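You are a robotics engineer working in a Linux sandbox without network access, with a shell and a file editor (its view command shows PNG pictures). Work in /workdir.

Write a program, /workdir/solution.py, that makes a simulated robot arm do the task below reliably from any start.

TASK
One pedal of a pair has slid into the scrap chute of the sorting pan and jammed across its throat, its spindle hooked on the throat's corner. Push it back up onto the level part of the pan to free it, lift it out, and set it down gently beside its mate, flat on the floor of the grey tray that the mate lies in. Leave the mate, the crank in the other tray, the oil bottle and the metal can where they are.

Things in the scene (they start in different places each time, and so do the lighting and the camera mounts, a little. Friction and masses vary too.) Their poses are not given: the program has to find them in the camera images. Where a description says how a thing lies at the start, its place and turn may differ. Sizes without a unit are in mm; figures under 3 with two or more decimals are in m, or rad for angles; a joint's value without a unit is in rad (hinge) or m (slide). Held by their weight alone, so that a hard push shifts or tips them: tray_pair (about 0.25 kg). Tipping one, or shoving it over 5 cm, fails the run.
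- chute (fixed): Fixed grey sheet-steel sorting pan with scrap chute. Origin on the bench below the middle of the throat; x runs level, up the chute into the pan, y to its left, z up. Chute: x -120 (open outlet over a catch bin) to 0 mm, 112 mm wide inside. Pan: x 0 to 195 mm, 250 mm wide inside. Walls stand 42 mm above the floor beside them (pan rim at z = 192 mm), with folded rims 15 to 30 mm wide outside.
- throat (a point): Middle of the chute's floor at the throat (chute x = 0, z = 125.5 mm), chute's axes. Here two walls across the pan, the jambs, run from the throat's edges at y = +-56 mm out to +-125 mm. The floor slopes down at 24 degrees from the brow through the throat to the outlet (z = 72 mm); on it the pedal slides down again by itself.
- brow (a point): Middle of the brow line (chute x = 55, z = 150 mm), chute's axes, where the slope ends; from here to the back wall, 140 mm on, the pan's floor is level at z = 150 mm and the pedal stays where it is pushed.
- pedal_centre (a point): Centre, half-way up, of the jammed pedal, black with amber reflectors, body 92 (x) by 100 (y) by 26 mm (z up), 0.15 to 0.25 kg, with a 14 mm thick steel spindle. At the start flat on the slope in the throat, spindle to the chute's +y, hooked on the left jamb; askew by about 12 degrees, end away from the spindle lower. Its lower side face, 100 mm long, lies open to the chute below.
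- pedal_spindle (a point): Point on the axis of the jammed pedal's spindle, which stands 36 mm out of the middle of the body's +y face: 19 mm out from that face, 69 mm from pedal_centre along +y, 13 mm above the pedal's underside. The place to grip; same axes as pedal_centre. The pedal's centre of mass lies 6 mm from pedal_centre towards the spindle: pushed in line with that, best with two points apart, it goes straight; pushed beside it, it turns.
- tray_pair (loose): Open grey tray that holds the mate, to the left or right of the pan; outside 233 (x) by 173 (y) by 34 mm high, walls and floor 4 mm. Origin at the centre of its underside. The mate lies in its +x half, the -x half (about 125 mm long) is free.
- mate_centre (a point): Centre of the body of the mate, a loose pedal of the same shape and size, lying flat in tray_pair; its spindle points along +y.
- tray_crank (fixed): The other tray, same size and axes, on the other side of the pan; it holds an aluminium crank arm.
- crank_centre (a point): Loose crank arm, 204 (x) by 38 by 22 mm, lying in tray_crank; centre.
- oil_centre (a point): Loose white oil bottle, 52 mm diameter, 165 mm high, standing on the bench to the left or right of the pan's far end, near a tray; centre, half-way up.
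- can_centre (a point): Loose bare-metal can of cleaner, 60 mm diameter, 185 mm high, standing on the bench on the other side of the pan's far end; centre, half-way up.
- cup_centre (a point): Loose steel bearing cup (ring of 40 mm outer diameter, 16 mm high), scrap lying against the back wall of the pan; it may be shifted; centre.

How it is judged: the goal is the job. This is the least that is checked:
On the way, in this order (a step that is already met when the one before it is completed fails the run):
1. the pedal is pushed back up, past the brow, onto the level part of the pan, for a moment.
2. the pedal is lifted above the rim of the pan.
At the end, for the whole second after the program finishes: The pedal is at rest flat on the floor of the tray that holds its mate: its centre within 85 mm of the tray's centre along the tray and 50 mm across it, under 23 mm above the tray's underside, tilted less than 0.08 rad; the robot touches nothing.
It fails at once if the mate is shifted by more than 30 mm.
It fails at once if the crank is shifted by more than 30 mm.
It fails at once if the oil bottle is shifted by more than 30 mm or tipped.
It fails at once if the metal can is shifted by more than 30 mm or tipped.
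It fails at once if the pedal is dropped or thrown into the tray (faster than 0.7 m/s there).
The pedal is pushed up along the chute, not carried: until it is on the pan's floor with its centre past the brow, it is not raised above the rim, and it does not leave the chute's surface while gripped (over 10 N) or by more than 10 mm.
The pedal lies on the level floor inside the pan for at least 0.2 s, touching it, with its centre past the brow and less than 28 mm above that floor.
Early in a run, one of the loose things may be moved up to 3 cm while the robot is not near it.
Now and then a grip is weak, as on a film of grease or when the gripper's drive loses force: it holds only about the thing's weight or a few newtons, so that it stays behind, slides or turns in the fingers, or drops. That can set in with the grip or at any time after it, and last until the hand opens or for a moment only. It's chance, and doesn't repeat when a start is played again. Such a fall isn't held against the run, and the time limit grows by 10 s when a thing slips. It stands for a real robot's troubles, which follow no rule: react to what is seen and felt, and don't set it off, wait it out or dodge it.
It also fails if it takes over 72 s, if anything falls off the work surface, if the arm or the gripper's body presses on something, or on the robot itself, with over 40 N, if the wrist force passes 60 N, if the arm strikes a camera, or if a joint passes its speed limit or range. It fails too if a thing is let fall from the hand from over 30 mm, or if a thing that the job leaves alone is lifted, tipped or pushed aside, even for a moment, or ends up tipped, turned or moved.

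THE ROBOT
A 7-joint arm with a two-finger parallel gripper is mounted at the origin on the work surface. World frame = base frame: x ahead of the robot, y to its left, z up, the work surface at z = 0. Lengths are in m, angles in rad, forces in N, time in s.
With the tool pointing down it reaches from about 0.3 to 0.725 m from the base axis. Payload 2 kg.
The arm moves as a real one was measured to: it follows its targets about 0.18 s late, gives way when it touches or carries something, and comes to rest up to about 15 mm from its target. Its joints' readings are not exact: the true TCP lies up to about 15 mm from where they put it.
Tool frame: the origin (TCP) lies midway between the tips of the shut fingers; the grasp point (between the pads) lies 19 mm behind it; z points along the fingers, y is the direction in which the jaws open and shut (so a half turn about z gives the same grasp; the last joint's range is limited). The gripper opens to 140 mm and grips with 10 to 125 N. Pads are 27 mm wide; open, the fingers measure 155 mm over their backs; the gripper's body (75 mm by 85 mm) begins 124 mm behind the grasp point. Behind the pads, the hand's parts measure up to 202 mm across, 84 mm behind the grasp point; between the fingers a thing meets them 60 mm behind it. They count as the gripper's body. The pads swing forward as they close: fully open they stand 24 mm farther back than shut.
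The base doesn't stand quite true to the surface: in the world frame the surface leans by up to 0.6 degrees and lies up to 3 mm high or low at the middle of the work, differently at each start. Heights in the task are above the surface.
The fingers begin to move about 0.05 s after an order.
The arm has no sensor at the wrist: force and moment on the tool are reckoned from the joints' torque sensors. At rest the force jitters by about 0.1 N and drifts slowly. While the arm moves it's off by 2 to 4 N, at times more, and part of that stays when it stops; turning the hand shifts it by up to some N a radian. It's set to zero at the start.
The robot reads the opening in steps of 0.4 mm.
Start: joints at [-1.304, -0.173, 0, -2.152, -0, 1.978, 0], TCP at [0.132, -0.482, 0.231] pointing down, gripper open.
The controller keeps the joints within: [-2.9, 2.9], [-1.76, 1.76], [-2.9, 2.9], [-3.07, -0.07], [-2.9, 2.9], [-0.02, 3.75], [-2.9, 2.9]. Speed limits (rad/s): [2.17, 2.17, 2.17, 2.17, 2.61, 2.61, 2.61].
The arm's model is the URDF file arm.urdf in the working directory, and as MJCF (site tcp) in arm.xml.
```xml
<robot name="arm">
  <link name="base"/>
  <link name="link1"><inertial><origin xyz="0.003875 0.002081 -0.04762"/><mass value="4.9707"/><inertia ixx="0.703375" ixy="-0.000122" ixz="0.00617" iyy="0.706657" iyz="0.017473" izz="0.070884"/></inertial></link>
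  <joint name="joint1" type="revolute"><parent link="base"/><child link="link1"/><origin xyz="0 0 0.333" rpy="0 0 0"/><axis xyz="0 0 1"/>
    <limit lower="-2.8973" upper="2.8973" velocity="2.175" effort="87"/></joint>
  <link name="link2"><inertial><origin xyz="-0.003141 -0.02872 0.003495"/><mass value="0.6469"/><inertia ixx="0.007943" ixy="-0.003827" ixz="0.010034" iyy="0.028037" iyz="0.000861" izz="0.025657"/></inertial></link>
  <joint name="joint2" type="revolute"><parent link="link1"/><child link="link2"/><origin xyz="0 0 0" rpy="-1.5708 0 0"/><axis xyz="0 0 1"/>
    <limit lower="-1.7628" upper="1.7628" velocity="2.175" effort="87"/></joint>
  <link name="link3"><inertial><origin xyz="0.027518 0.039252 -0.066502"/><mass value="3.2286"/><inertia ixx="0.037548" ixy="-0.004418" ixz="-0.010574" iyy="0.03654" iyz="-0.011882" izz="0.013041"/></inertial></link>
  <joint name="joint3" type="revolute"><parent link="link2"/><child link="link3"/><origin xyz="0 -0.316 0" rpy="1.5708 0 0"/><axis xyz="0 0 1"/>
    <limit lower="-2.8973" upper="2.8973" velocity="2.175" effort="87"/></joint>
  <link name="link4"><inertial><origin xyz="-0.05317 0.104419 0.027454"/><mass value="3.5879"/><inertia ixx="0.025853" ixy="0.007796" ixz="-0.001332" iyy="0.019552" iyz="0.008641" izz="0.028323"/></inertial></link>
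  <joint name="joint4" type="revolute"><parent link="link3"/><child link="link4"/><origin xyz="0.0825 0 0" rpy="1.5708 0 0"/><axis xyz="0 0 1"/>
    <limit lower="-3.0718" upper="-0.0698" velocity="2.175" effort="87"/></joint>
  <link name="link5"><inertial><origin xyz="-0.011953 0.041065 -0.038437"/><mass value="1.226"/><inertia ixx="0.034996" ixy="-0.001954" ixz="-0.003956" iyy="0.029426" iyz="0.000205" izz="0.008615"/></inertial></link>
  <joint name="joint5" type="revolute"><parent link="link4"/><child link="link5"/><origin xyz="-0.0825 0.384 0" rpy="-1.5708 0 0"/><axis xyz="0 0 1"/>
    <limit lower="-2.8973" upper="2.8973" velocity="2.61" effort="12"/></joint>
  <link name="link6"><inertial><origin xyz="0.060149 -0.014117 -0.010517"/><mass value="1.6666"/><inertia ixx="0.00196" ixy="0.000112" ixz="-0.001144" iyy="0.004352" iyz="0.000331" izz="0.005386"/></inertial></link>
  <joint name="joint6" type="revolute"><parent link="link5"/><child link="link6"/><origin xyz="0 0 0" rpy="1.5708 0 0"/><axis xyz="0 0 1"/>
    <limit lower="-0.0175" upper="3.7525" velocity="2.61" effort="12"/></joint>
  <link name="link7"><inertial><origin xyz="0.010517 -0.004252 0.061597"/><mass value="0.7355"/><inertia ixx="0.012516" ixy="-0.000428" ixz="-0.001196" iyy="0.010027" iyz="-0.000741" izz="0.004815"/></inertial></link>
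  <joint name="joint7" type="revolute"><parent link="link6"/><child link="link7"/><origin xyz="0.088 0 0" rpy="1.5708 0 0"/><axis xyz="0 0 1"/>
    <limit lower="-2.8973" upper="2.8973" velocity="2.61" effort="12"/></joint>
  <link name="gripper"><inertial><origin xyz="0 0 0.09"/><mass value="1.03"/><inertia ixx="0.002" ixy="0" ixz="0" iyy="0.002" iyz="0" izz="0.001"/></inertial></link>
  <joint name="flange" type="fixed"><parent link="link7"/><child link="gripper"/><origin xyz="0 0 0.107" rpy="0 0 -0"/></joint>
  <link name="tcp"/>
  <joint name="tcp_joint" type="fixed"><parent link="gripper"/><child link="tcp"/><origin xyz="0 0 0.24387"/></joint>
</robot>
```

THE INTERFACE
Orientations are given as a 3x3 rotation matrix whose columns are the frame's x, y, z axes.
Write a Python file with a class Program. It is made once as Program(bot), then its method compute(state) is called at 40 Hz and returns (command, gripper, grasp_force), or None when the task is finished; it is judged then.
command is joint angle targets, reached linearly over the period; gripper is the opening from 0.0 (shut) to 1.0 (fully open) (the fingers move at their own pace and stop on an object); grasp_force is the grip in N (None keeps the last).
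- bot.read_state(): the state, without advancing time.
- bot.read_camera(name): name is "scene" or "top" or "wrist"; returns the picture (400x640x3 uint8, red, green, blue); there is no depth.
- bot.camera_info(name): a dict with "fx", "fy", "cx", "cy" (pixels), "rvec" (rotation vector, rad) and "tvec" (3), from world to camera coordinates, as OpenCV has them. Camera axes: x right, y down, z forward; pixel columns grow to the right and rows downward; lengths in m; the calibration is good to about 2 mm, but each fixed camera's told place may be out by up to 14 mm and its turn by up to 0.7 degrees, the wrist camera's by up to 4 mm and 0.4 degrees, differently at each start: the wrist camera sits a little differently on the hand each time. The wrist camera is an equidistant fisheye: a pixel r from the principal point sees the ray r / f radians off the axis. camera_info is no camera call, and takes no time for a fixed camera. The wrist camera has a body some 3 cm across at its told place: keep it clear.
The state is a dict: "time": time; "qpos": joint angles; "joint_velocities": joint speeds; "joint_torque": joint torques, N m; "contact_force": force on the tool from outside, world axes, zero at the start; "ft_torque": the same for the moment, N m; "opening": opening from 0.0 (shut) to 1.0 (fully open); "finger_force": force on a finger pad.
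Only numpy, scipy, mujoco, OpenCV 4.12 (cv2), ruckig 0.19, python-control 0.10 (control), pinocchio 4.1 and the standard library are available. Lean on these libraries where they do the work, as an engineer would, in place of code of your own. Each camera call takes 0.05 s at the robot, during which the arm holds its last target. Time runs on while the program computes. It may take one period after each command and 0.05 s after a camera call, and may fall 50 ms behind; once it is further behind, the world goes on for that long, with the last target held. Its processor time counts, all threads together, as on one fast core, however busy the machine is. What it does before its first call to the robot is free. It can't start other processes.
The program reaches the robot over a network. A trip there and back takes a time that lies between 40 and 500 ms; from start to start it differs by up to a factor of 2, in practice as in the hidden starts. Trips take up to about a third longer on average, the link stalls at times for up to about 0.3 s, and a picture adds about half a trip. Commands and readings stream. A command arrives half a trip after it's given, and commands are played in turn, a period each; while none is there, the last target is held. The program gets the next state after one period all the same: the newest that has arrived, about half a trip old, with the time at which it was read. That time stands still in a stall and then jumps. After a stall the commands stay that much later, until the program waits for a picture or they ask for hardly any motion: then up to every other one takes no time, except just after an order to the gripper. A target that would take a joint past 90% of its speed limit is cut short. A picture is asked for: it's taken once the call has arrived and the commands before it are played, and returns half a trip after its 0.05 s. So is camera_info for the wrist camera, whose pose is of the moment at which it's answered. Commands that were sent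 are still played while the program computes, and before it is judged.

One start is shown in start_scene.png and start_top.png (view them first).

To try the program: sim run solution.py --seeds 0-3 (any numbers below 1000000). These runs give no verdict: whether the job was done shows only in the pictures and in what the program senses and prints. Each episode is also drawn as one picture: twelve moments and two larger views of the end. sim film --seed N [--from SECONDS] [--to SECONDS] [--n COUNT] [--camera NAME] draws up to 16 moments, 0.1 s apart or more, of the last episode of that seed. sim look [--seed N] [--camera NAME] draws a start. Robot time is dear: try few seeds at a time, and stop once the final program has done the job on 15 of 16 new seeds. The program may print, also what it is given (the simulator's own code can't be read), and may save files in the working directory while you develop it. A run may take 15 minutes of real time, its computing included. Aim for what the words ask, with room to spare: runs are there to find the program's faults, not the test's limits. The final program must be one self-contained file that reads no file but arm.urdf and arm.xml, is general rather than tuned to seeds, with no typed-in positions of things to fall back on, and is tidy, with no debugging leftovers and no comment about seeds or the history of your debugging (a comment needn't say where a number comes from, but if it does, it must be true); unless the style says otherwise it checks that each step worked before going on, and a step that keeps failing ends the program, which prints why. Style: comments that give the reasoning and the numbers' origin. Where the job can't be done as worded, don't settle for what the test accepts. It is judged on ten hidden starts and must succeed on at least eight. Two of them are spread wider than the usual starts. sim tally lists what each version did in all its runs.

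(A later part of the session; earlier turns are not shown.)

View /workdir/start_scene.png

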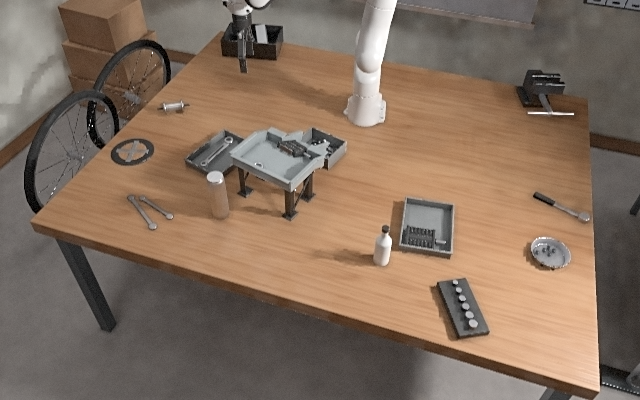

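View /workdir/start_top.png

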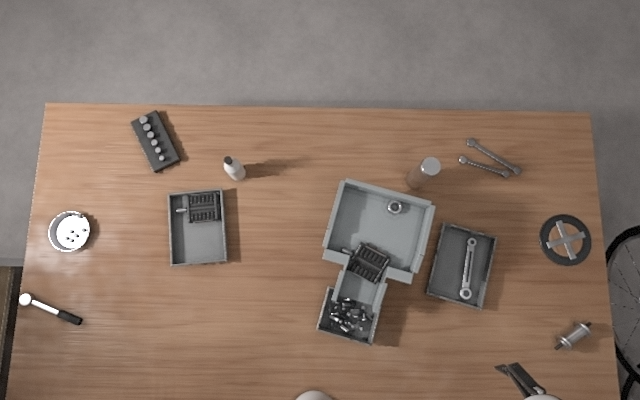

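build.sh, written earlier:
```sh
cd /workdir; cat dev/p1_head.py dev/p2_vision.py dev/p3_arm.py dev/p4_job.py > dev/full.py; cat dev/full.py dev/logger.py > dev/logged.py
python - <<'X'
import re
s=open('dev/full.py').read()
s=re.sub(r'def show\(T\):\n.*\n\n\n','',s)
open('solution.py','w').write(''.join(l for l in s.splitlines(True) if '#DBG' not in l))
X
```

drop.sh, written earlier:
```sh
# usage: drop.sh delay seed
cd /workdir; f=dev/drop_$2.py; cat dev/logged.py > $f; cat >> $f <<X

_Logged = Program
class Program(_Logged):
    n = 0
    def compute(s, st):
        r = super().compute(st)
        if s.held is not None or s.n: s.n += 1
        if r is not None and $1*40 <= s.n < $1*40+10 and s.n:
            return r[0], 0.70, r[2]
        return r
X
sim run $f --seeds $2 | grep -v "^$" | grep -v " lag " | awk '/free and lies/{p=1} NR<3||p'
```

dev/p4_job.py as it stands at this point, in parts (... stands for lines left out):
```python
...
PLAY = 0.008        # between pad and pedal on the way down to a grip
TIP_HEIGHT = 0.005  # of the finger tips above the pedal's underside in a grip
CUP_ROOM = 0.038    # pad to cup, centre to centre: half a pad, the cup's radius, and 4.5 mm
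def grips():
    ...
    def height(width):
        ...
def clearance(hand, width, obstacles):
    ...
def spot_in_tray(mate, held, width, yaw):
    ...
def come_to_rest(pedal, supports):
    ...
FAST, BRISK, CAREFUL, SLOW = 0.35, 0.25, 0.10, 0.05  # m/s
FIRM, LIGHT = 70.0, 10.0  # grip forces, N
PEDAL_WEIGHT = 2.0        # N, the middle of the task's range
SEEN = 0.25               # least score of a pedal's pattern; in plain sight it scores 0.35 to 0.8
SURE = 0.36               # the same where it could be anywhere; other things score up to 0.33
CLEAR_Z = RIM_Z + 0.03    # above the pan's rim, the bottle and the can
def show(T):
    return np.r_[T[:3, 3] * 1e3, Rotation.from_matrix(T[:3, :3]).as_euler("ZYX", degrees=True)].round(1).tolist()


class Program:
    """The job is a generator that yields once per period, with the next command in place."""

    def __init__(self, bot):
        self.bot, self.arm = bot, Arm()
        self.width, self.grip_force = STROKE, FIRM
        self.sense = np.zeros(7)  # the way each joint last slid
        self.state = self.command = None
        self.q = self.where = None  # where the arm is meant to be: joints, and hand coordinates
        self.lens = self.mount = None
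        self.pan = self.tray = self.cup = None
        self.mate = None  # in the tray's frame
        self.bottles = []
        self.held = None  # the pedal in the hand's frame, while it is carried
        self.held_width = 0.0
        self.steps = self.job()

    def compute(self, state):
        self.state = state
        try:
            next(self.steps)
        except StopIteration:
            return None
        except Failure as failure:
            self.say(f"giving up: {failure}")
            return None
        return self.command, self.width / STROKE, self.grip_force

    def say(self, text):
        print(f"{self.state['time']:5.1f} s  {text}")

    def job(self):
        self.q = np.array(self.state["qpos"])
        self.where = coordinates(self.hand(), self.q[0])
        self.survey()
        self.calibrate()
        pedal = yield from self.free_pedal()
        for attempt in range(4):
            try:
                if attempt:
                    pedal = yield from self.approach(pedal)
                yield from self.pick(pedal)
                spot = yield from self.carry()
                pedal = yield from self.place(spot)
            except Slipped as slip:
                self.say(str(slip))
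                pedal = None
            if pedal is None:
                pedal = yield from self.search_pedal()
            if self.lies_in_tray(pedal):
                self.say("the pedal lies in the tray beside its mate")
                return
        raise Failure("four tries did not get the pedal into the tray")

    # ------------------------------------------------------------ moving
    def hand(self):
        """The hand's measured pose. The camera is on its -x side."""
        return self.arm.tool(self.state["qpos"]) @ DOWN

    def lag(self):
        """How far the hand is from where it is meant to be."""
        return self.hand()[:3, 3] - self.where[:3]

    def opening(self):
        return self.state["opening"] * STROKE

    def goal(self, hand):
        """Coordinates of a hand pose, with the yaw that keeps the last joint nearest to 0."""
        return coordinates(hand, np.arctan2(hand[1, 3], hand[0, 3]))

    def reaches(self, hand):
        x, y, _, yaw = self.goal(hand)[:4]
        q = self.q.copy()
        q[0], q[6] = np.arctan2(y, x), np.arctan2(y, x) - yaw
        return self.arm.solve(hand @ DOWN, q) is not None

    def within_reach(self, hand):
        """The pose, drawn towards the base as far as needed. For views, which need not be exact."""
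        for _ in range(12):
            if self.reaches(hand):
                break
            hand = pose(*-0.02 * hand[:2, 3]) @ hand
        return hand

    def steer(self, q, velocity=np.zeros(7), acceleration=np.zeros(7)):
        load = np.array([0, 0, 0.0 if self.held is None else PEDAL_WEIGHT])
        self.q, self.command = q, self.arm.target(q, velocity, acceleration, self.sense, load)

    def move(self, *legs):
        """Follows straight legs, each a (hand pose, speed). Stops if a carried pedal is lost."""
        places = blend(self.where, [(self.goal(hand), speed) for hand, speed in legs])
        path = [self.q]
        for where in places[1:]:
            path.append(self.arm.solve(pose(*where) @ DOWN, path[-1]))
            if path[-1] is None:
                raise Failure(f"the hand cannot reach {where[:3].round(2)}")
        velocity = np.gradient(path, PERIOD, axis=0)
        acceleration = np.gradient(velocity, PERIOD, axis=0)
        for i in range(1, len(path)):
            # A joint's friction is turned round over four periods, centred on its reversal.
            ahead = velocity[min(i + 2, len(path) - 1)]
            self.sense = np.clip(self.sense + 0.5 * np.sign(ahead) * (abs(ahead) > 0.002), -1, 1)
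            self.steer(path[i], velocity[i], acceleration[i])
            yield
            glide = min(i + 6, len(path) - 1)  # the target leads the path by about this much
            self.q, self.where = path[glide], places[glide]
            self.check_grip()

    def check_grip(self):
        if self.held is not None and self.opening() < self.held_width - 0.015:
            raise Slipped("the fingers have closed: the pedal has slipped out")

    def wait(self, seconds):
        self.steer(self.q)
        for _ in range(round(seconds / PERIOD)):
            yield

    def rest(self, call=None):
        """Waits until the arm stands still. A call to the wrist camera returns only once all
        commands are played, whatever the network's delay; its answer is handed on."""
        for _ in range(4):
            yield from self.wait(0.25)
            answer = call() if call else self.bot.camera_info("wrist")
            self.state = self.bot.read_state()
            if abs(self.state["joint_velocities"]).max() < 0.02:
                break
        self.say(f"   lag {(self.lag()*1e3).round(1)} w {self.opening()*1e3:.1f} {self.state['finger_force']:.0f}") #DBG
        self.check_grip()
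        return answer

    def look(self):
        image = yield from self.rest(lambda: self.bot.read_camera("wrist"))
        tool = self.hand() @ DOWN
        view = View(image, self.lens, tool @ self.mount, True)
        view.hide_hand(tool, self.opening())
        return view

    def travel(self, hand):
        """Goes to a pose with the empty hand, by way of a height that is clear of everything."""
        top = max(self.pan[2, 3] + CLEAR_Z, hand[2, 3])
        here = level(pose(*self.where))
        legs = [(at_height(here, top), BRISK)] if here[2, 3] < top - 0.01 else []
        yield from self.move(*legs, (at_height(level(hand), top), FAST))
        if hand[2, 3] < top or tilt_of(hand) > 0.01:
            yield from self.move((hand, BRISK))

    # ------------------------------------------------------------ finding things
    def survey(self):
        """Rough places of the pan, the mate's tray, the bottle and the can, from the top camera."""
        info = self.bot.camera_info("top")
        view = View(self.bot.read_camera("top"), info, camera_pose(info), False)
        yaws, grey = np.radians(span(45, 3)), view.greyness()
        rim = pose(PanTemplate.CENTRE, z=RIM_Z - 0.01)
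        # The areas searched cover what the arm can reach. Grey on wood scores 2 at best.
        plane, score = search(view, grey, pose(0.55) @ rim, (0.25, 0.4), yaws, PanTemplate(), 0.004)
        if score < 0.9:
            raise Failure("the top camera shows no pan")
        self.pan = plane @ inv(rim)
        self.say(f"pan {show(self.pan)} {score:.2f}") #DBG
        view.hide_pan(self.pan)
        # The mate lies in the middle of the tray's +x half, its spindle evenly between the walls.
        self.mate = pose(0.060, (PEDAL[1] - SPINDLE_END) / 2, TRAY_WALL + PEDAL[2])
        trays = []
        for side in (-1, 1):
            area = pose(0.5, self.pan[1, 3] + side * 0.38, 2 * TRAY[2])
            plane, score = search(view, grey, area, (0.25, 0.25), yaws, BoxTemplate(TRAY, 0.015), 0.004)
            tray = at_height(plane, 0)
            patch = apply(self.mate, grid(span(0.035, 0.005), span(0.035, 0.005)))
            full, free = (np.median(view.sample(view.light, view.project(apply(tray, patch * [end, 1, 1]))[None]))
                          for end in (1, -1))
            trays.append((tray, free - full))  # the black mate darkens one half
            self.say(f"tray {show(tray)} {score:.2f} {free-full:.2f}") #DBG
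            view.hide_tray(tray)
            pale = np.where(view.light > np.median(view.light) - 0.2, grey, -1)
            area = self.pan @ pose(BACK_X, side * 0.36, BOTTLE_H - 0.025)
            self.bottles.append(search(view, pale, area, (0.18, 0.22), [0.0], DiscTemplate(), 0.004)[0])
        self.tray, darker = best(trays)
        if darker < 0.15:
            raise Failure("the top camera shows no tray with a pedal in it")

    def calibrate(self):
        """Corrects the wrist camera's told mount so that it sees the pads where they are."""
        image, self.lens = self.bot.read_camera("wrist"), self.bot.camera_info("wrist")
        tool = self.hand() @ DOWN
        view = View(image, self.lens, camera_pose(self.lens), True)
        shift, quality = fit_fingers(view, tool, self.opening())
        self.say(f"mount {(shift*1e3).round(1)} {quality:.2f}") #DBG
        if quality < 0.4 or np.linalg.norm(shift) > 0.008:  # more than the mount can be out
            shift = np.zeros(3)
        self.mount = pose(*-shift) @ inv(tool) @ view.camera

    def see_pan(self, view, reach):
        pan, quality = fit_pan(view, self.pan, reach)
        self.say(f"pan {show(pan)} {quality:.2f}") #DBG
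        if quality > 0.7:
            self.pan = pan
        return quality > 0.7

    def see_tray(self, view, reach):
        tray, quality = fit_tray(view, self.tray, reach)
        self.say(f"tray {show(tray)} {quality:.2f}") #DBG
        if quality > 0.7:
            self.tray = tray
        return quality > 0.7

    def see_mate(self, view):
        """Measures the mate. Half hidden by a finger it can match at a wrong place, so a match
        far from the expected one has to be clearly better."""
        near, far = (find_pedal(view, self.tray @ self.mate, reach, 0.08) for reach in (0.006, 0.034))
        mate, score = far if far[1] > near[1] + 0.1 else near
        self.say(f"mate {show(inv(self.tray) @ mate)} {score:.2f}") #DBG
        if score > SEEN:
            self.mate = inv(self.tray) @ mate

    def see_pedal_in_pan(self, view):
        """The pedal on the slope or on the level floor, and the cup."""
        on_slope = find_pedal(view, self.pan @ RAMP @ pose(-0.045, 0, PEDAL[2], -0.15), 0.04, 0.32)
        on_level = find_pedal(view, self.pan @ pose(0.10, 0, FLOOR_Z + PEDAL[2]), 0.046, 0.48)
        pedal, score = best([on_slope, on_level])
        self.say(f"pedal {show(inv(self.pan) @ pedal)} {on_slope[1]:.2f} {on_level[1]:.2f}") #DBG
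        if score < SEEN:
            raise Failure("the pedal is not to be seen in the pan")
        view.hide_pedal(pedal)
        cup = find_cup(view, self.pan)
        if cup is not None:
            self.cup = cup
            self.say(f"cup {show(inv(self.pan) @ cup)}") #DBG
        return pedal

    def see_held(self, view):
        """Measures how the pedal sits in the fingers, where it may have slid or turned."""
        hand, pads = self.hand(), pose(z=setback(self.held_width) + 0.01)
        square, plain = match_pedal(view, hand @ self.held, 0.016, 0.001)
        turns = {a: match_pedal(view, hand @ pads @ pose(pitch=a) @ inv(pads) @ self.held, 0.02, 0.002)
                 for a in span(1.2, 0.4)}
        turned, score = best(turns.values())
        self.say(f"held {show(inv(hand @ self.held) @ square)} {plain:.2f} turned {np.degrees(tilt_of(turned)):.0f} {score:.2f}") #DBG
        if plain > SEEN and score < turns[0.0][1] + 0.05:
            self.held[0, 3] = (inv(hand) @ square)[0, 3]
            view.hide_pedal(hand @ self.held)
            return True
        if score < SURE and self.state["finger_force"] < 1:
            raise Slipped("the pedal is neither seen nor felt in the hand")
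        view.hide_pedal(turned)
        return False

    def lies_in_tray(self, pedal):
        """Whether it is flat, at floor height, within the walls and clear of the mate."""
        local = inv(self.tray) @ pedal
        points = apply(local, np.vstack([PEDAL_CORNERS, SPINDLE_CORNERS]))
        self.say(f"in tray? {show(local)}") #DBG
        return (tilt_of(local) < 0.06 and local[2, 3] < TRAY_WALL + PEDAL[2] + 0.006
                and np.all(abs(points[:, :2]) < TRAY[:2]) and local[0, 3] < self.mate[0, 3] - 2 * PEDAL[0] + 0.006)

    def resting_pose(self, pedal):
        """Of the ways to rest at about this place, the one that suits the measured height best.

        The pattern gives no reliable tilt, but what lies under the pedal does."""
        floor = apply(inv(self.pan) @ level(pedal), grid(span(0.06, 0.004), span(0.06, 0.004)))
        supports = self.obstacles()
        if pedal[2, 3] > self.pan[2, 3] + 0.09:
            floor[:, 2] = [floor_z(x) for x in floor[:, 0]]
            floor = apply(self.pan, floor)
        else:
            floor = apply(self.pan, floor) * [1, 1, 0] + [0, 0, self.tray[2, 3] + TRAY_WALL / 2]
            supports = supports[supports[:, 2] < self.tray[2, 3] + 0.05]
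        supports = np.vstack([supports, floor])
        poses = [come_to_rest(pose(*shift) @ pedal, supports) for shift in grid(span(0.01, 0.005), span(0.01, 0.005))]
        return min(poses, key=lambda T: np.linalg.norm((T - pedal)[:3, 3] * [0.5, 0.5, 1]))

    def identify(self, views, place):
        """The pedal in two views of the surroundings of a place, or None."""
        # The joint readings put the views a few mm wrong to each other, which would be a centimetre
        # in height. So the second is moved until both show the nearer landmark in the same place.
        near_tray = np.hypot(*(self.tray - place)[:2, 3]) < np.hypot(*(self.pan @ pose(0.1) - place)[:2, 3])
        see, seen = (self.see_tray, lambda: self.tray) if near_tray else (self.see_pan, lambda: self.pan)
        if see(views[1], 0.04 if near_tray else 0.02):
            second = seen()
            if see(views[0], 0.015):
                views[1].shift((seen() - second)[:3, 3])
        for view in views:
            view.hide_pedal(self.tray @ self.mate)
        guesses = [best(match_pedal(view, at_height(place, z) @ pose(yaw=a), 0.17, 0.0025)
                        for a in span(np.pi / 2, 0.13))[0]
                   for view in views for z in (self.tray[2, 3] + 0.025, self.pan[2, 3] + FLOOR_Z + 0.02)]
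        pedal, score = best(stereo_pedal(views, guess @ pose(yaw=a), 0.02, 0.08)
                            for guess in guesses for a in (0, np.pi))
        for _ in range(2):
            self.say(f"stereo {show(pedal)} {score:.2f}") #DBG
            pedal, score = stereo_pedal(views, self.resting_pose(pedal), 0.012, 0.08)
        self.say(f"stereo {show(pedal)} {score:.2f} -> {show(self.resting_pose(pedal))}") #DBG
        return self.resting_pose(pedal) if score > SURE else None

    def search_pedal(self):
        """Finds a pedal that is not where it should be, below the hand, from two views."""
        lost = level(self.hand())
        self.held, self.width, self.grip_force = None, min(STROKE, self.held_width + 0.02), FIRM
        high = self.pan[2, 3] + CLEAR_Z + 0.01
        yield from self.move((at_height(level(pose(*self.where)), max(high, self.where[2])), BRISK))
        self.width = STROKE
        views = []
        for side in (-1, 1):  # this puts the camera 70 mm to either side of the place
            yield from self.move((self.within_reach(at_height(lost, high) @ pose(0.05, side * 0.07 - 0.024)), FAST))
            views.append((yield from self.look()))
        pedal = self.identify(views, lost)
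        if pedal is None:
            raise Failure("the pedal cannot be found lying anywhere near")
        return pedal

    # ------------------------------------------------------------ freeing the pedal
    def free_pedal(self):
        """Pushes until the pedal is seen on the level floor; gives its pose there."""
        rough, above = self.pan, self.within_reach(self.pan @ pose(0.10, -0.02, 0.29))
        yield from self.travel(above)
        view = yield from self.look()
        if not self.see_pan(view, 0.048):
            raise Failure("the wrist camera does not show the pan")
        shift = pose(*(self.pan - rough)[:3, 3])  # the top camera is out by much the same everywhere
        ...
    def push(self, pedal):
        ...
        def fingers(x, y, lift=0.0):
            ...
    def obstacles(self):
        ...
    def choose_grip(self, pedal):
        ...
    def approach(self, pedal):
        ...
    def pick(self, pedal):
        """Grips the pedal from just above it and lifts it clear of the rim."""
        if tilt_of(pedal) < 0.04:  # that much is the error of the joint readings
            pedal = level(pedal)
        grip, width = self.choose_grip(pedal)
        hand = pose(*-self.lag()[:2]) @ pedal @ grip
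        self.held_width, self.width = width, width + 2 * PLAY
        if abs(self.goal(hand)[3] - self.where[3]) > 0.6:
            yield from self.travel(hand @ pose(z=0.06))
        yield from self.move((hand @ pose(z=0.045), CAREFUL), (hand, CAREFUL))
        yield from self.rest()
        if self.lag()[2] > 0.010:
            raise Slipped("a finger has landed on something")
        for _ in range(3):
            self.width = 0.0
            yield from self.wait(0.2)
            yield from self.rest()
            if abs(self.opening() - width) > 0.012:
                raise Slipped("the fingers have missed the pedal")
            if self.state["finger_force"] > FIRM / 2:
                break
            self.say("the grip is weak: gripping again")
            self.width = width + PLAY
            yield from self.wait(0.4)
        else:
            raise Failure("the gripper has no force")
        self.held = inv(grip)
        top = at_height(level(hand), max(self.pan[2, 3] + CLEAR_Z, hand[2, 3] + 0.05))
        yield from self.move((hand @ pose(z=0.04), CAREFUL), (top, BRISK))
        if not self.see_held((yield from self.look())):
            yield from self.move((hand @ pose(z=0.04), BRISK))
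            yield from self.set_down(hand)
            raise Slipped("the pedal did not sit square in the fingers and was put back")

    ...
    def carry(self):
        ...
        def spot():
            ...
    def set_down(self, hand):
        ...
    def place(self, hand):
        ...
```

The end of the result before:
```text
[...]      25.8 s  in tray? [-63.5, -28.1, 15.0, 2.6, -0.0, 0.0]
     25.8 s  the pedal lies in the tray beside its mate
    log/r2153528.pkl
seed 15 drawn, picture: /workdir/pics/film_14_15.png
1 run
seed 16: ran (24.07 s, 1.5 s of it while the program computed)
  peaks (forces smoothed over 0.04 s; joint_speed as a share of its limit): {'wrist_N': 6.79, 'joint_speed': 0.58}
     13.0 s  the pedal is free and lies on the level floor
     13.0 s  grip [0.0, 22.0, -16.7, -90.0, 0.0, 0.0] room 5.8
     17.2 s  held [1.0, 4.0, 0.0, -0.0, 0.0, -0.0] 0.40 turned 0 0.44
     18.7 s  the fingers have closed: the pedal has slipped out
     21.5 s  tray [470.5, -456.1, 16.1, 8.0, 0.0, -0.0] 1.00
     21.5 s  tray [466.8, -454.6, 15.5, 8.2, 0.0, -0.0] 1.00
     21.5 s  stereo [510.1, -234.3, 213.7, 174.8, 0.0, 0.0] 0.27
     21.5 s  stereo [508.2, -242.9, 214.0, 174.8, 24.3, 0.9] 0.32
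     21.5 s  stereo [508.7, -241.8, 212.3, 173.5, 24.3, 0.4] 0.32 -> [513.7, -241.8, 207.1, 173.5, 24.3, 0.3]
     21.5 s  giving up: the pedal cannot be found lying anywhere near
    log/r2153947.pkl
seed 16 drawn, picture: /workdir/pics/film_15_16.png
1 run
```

```bash
cd /workdir; python - <<'E'
import pickle,cv2,numpy as np
R=[]
for f in ('2153947','2153059','2153528','2152624'):
    L,P=pickle.load(open(f'log/r{f}.pkl','rb')); W=[p for p in P if p['name']=='wrist']
    W=W[-2:] if f!='2152624' else W[4:6]
    R.append(np.hstack([((p['im'][...,::-1]/255.)**.75*255).astype('u1') for p in W]+[P[-1]['im'][...,::-1]]))
cv2.imwrite('m.png',np.vstack(R))
L,P=pickle.load(open('log/r2153059.pkl','rb'))
for l in L:
    if 15<l[0]['time']<17.6: print(round(l[0]['time'],2),round(l[3],3),round(l[0]['opening']*140,1),round(l[0]['finger_force'],1))
E
```

View /workdir/m.png

```text
15.03 0.108 108.1 0.0
15.05 0.108 108.1 0.0
15.08 0.108 108.1 0.0
15.11 0.108 108.1 0.0
15.13 0.108 108.1 0.0
15.16 0.108 108.1 0.0
15.18 0.108 108.1 0.0
15.21 0.0 108.1 0.0
15.32 0.0 108.1 0.0
15.35 0.0 108.1 0.0
15.38 0.0 108.1 0.0
15.39 0.0 108.1 0.0
15.43 0.0 107.0 0.0
15.44 0.0 104.1 0.0
15.47 0.0 96.2 0.0
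15.49 0.0 91.9 6.3
15.52 0.0 89.0 76.3
15.55 0.0 89.0 75.3
15.57 0.0 89.0 75.3
15.58 0.0 89.0 75.3
15.62 0.0 89.0 77.9
15.65 0.0 89.0 75.9
15.68 0.0 89.0 75.6
15.69 0.0 89.0 75.4
15.72 0.0 89.0 75.7
15.75 0.1 89.7 56.1
15.86 0.1 91.5 7.7
15.88 0.1 91.9 7.4
15.89 0.1 91.9 7.4
15.93 0.1 91.9 7.3
15.96 0.1 92.6 0.0
15.98 0.1 97.6 0.0
16.01 0.1 99.4 0.0
16.02 0.1 99.8 0.0
16.05 0.1 99.8 0.0
16.07 0.1 100.2 0.0
16.07 0.1 100.2 0.0
16.07 0.1 100.2 0.0
16.07 0.1 100.2 0.0
16.07 0.1 100.2 0.0
16.07 0.1 100.2 0.0
16.07 0.0 100.2 0.0
16.07 0.0 100.2 0.0
16.28 0.0 100.2 0.0
16.31 0.0 100.2 0.0
16.33 0.0 100.2 0.0
16.36 0.0 100.2 0.0
16.38 0.0 100.2 0.0
16.41 0.0 100.2 0.0
16.43 0.0 100.2 0.0
16.46 0.0 100.2 0.0
16.48 0.0 100.2 0.0
16.51 0.0 100.2 0.0
16.53 0.0 100.2 0.0
16.56 0.0 97.6 0.0
16.58 0.0 92.3 2.8
16.61 0.0 89.0 77.8
16.63 0.0 89.0 76.5
16.66 0.0 89.0 76.4
16.68 0.0 89.0 76.4
16.98 0.0 89.0 76.8
17.0 0.0 89.0 76.8
17.02 0.0 89.0 76.8
17.05 0.0 89.0 76.8
17.07 0.0 89.0 76.8
17.09 0.0 89.0 76.8
17.12 0.0 89.0 76.5
17.15 0.0 89.0 76.5
17.18 0.0 89.0 76.4
17.19 0.0 89.0 76.4
17.22 0.0 89.0 76.4
17.25 0.0 89.0 76.4
17.27 0.0 89.0 76.4
17.3 0.0 89.0 76.4
17.32 0.0 89.0 76.4
17.34 0.0 89.0 76.4
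17.38 0.0 89.0 76.4
17.4 0.0 89.0 76.4
17.43 0.0 89.0 76.4
17.45 0.0 89.0 76.4
17.47 0.0 89.0 76.4
17.5 0.0 89.0 76.4
17.52 0.0 89.0 76.4
17.55 0.0 89.0 76.4
17.57 0.0 89.0 76.4
```

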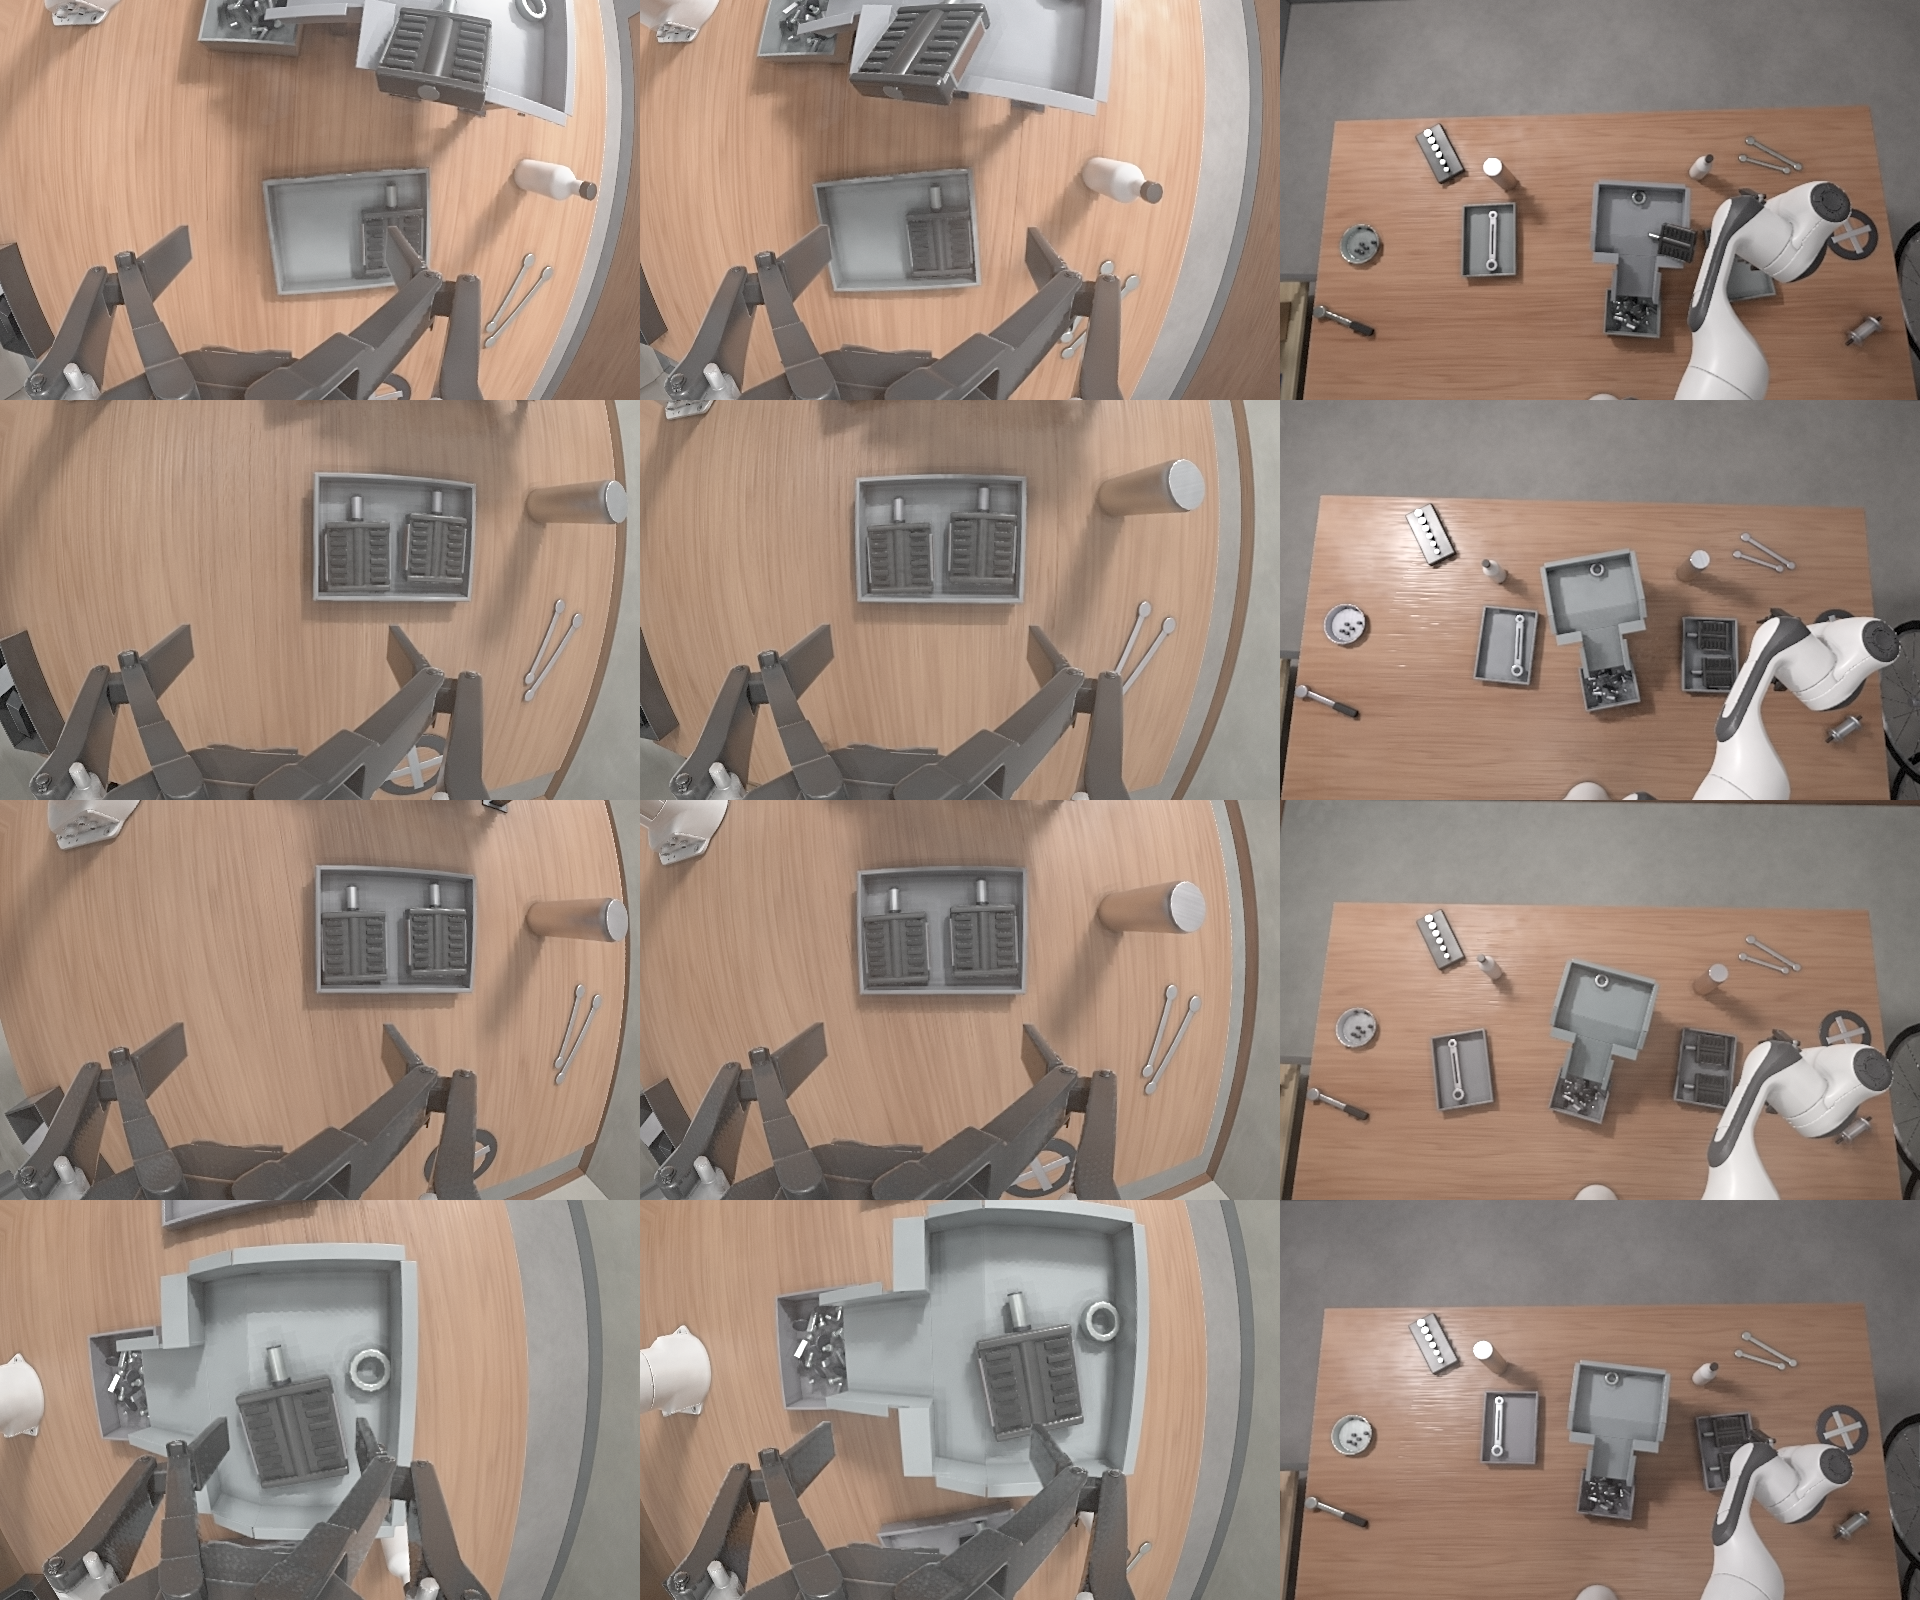

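```bash
cd /workdir; python - <<'E'
s=open('dev/p4_job.py').read()
s=s.replace('''        self.held_width = 0.0
''','''        self.held_width = 0.0
        self.last_felt = None  # the hand's pose when the pedal was last known to be between the fingers
''')
s=s.replace('''        self.state = state
        try:''','''        self.state = state
        if state["finger_force"] > 1 and self.opening() > 2 * PEDAL[0] - 0.015:
            self.last_felt = self.hand()
        try:''')
s=s.replace("        self.held_width, self.width = width, width + 2 * PLAY\n","        self.held_width, self.width, self.last_felt = width, width + 2 * PLAY, hand\n")
s=s.replace('"""The pedal in two views of the surroundings of a place, or None."""','"""The best match for the pedal in two views of the surroundings of a place, and its score."""')
s=s.replace('''            pedal, score = stereo_pedal(views, self.resting_pose(pedal), 0.012, 0.08)
''','''            pedal, score = best(stereo_pedal(views, self.resting_pose(pedal @ pose(yaw=a)), 0.012, 0.08)
                                for a in (0, np.pi))
''').replace("return self.resting_pose(pedal) if score > SURE else None","return self.resting_pose(pedal), score")
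i=s.index('    def search_pedal'); j=s.index('    # ------------------------------------------------------------ freeing')
s=s[:i]+'''    def search_pedal(self):
        """Finds a pedal that is not where it should be, starting below where it was last felt."""
        place = level(self.last_felt)
        self.held, self.width, self.grip_force = None, min(STROKE, self.held_width + 0.02), FIRM
        high = self.pan[2, 3] + CLEAR_Z + 0.03
        yield from self.move((at_height(level(pose(*self.where)), max(high, self.where[2])), BRISK))
        self.width = STROKE
        for _ in range(2):
            views = []
            for side in (-1, 1):  # this puts the camera 70 mm to either side of the place
                hand = at_height(place, high) @ pose(-self.mount[0, 3], side * 0.07 + self.mount[1, 3])
                yield from self.move((self.within_reach(hand), FAST))
                views.append((yield from self.look()))
            pedal, score = self.identify(views, place)
            if score > SURE:
                return pedal
            place = pose(*pedal[:3, 3], yaw_of(place))  # a doubtful match gets a look from right above
        raise Failure("no pedal is to be seen lying near where it was lost; it may stand on edge")

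'''+s[j:]
open('dev/p4_job.py','w').write(s)
E
cat > dev/miss.sh <<'E'
# usage: miss.sh dx dy seed : first placement is off by dx, dy
cd /workdir; f=dev/miss_$3.py; cat dev/logged.py > $f; cat >> $f <<X

_Logged = Program
class Program(_Logged):
    n = 0
    def carry(s):
        h = yield from super().carry()
        s.n += 1
        return pose(*s.tray[:3, :3] @ [$1, $2, 0]) @ h if s.n == 1 else h
X
sim run $f --seeds $3 | grep -v "^$" | awk '/free and lies/{p=1} NR<3||p'
E
sh dev/build.sh; sh dev/miss.sh -0.03 0 17; sh dev/miss.sh 0 -0.03 18; sh dev/drop.sh 2.3 16
```

```text
seed 17: ran (35.62 s, 1.73 s of it while the program computed)
  peaks (forces smoothed over 0.04 s; joint_speed as a share of its limit): {'wrist_N': 22.32, 'joint_speed': 0.57}
     13.2 s  the pedal is free and lies on the level floor
     13.2 s  grip [0.0, 6.0, -16.7, 90.0, 0.0, 0.0] room 20.7
     15.1 s     lag [-0.7  1.2  0.4] w 108.1 0
     15.7 s     lag [-0.2  1.2  1.2] w 88.7 76
     17.4 s     lag [0.2 1.1 0.6] w 88.7 76
     17.4 s  held [-1.0, 2.0, 0.0, -0.0, 0.0, -0.0] 0.55 turned 0 0.62
     20.2 s     lag [0.8 0.3 0.5] w 88.7 76
     20.2 s  held [-1.0, 1.0, -0.0, 0.0, 0.0, -0.0] 0.55 turned 0 0.61
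     20.2 s  tray [568.5, 369.0, 7.5, 5.8, -0.0, 0.0] 0.97
     21.8 s     lag [ 0.1 -0.3  0.7] w 88.7 76
     21.8 s  held [-1.0, 1.0, -0.0, -0.0, 0.0, -0.0] 0.48 turned 0 0.53
     21.8 s  tray [562.4, 370.7, 13.8, 6.2, -0.0, 0.0] 1.00
     21.8 s  mate [56.0, -23.0, 17.0, -0.0, 0.0, -0.0] 0.25
     24.8 s     lag [ 2.1  1.  36.9] w 88.7 78
     24.8 s  the pedal touches early: easing the grip
     25.6 s     lag [ 2.1  1.  36.9] w 88.7 78
     25.6 s  touch at 26.9
     27.4 s     lag [0.6 0.1 1.1] w 98.0 0
     31.0 s     lag [-0.2 -0.8  3.1] w 140.0 0
     32.9 s     lag [ 0.4 -0.9  0.2] w 140.0 0
     32.9 s  tray [565.3, 370.9, 18.1, 5.6, 0.0, 0.0] 0.91
     32.9 s  tray [566.3, 367.9, 18.6, 5.8, -0.0, 0.0] 0.96
     32.9 s  stereo [496.1, 337.2, 31.0, 6.8, 0.0, 0.0] 0.56
     32.9 s  stereo [495.3, 343.0, 37.3, 5.6, 0.0, 0.0] 0.54
     32.9 s  stereo [495.1, 343.1, 37.8, 5.6, 0.0, 0.0] 0.54 -> [505.1, 343.1, 33.6, 5.6, 0.0, 0.0]
     32.9 s  in tray? [-63.4, -18.6, 15.0, -0.2, 0.0, -0.0]
     32.9 s  the pedal lies in the tray beside its mate
    log/r2154900.pkl
seed 17 drawn, picture: /workdir/pics/film_16_17.png
1 run
seed 18: ran (52.64 s, 2.02 s of it while the program computed)
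  peaks (forces smoothed over 0.04 s; joint_speed as a share of its limit): {'wrist_N': 18.53, 'joint_speed': 0.6}
     13.6 s  the pedal is free and lies on the level floor
     13.6 s  grip [0.0, 6.0, -16.7, -90.0, 0.0, 0.0] room 20.2
     15.6 s     lag [-1.9  0.5  0.2] w 108.1 0
     16.1 s     lag [-1.6  0.6  0.8] w 89.0 76
     17.8 s     lag [-1.3  0.6 -0.2] w 89.0 75
     17.8 s  held [0.0, 4.0, -0.0, 0.0, 0.0, -0.0] 0.49 turned 0 0.58
     21.1 s     lag [-0.   0.9  0.6] w 89.0 75
     21.1 s  held [-0.0, 0.0, 0.0, -0.0, 0.0, 0.0] 0.50 turned 0 0.57
     21.1 s  tray [430.6, -485.9, 10.3, 8.1, -0.0, -0.0] 0.96
     22.7 s     lag [-0.2  1.6  0.5] w 89.0 76
     22.7 s  held [-0.0, 0.0, 0.0, -0.0, 0.0, 0.0] 0.49 turned 0 0.55
     22.7 s  tray [432.8, -482.8, 6.4, 8.4, -0.0, -0.0] 0.96
     22.7 s  mate [57.0, -19.0, 17.0, -1.1, 0.0, 0.0] 0.47
     25.5 s     lag [ 2.9 -2.7 37.6] w 89.0 78
     25.5 s  the pedal touches early: easing the grip
     26.4 s     lag [ 2.9 -2.7 37.6] w 89.0 78
     26.4 s  touch at 27.6
     28.2 s     lag [0.  1.2 1.9] w 98.0 0
     31.7 s     lag [0.  1.4 1.5] w 140.0 0
     33.4 s     lag [0.8 2.  1.4] w 140.0 0
     33.4 s  tray [429.3, -489.5, 9.9, 7.6, -0.0, -0.1] 0.89
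     33.4 s  tray [424.6, -489.0, 8.6, 7.9, 0.0, -0.1] 0.99
     33.4 s  stereo [380.4, -538.5, 40.1, 6.7, 0.0, 0.0] 0.60
     33.4 s  stereo [380.8, -541.3, 43.5, 7.8, 0.4, -20.3] 0.62
     33.4 s  stereo [380.8, -541.3, 42.7, 8.9, 0.4, -20.7] 0.61 -> [380.8, -541.3, 42.8, 8.9, 0.4, -20.6]
     33.4 s  in tray? [-50.6, -45.9, 34.2, 1.0, 0.4, -20.5]
     33.4 s  grip [-30.0, 0.0, -18.6, 180.0, 0.0, 0.0] room 13.0
     38.0 s     lag [-1.2  2.5 -2.1] w 140.0 0
     38.0 s  closer [11.0, 6.0, 0.0, 0.0, 0.0, -0.0] 0.66
     38.0 s  grip [-30.0, 0.0, -18.6, 180.0, 0.0, 0.0] room 13.9
     39.7 s     lag [-1.7  2.9  0.2] w 116.0 0
     40.2 s     lag [-0.7  1.7  1.3] w 96.9 76
     42.3 s     lag [-2.7  1.   0.2] w 96.9 76
     42.3 s  held [1.0, -1.0, 0.0, 0.0, 0.0, -0.0] 0.69 turned 1 0.79
     43.4 s     lag [-3.2  1.4 -0.3] w 96.9 76
     43.4 s  held [1.0, 0.0, 0.0, -0.0, 0.0, 0.0] 0.70 turned 1 0.79
     43.4 s  tray [429.8, -488.2, 10.3, 8.7, 0.0, -0.1] 1.00
     45.0 s     lag [-2.8  1.5 -0. ] w 96.9 76
     45.0 s  held [0.0, -4.0, 0.0, -0.0, 0.0, 0.0] 0.75 turned 1 0.82
     45.0 s  tray [414.5, -487.3, 6.9, 8.5, 0.0, -0.1] 0.93
     45.0 s  mate [76.0, -19.4, 17.0, -1.1, 0.0, 0.0] 0.53
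     47.6 s     lag [-1.4  0.4 10.1] w 96.9 76
     47.6 s  touch at 0.1
     48.9 s     lag [-1.8  1.1  1.2] w 105.9 0
     51.1 s     lag [-2.2  0.9  1. ] w 140.0 0
     51.1 s  tray [431.8, -485.4, 7.8, 8.4, -0.0, -0.1] 1.00
     51.1 s  score 0.74
     51.1 s  mate [57.0, -20.0, 17.0, -2.3, 0.0, 0.0] 0.65
     51.1 s  in tray? [-60.6, -18.6, 17.0, -1.0, 0.0, 0.0]
     51.1 s  in tray? [-60.6, -18.6, 17.0, -1.0, 0.0, 0.0]
     51.1 s  the pedal lies in the tray beside its mate
    log/r2155668.pkl
seed 18 drawn, picture: /workdir/pics/film_17_18.png
1 run
seed 16: ran (42.48 s, 1.76 s of it while the program computed)
  peaks (forces smoothed over 0.04 s; joint_speed as a share of its limit): {'wrist_N': 10.74, 'joint_speed': 0.58}
     13.0 s  the pedal is free and lies on the level floor
     13.0 s  grip [0.0, 22.0, -16.7, -90.0, 0.0, 0.0] room 5.8
     17.1 s  held [1.0, 5.0, 0.0, 0.0, 0.0, 0.0] 0.40 turned 0 0.44
     18.6 s  the fingers have closed: the pedal has slipped out
     21.9 s  pan [487.2, -139.4, 5.5, -4.7, -0.4, -1.5] 0.74
     21.9 s  pan [487.9, -123.4, 6.2, -4.5, -0.6, -1.6] 0.85
     21.9 s  stereo [516.5, -223.6, 183.1, -17.6, 0.0, 0.0] 0.42
     21.9 s  stereo [519.5, -221.6, 184.6, -15.5, -14.7, -27.4] 0.52
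     21.9 s  stereo [520.2, -220.2, 192.0, -13.3, -19.7, -25.9] 0.47 -> [525.2, -215.2, 198.2, -13.3, -13.7, -27.6]
     21.9 s  in tray? [93.5, 231.5, 188.6, -22.3, -13.7, -27.6]
     21.9 s  grip [0.0, -14.0, -16.7, -90.0, 0.0, 0.0] room 4.0
     25.6 s  closer [0.0, -9.0, 0.0, -2.3, 0.0, -0.0] 0.61
     25.6 s  grip [0.0, -10.0, -16.7, -90.0, 0.0, 0.0] room 4.3
     30.1 s  held [0.0, 1.0, -0.0, 0.0, 0.0, -0.0] 0.41 turned 1 0.55
     32.1 s  held [-1.0, 0.0, 0.0, -0.0, 0.0, -0.0] 0.53 turned 1 0.65
     32.1 s  tray [464.0, -453.5, 15.9, 8.0, -0.0, -0.0] 1.00
     33.7 s  held [-1.0, -0.0, -0.0, 0.0, 0.0, 0.0] 0.52 turned 0 0.62
     33.7 s  tray [466.4, -449.4, 12.7, 8.4, -0.0, -0.0] 0.90
     33.7 s  mate [61.0, -20.0, 17.0, 1.1, 0.0, 0.0] 0.43
     36.3 s  the pedal touches early: easing the grip
     37.2 s  touch at 9.5
     40.9 s  tray [465.9, -450.8, 15.5, 8.4, 0.0, -0.1] 0.93
     40.9 s  score 0.52
     40.9 s  mate [61.0, -20.0, 17.0, 1.1, 0.0, 0.0] 0.42
     40.9 s  in tray? [-46.3, -20.2, 17.0, 2.3, 0.0, 0.0]
     40.9 s  in tray? [-46.3, -20.2, 17.0, 2.3, 0.0, 0.0]
     40.9 s  the pedal lies in the tray beside its mate
    log/r2156507.pkl
seed 16 drawn, picture: /workdir/pics/film_18_16.png
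1 run
```

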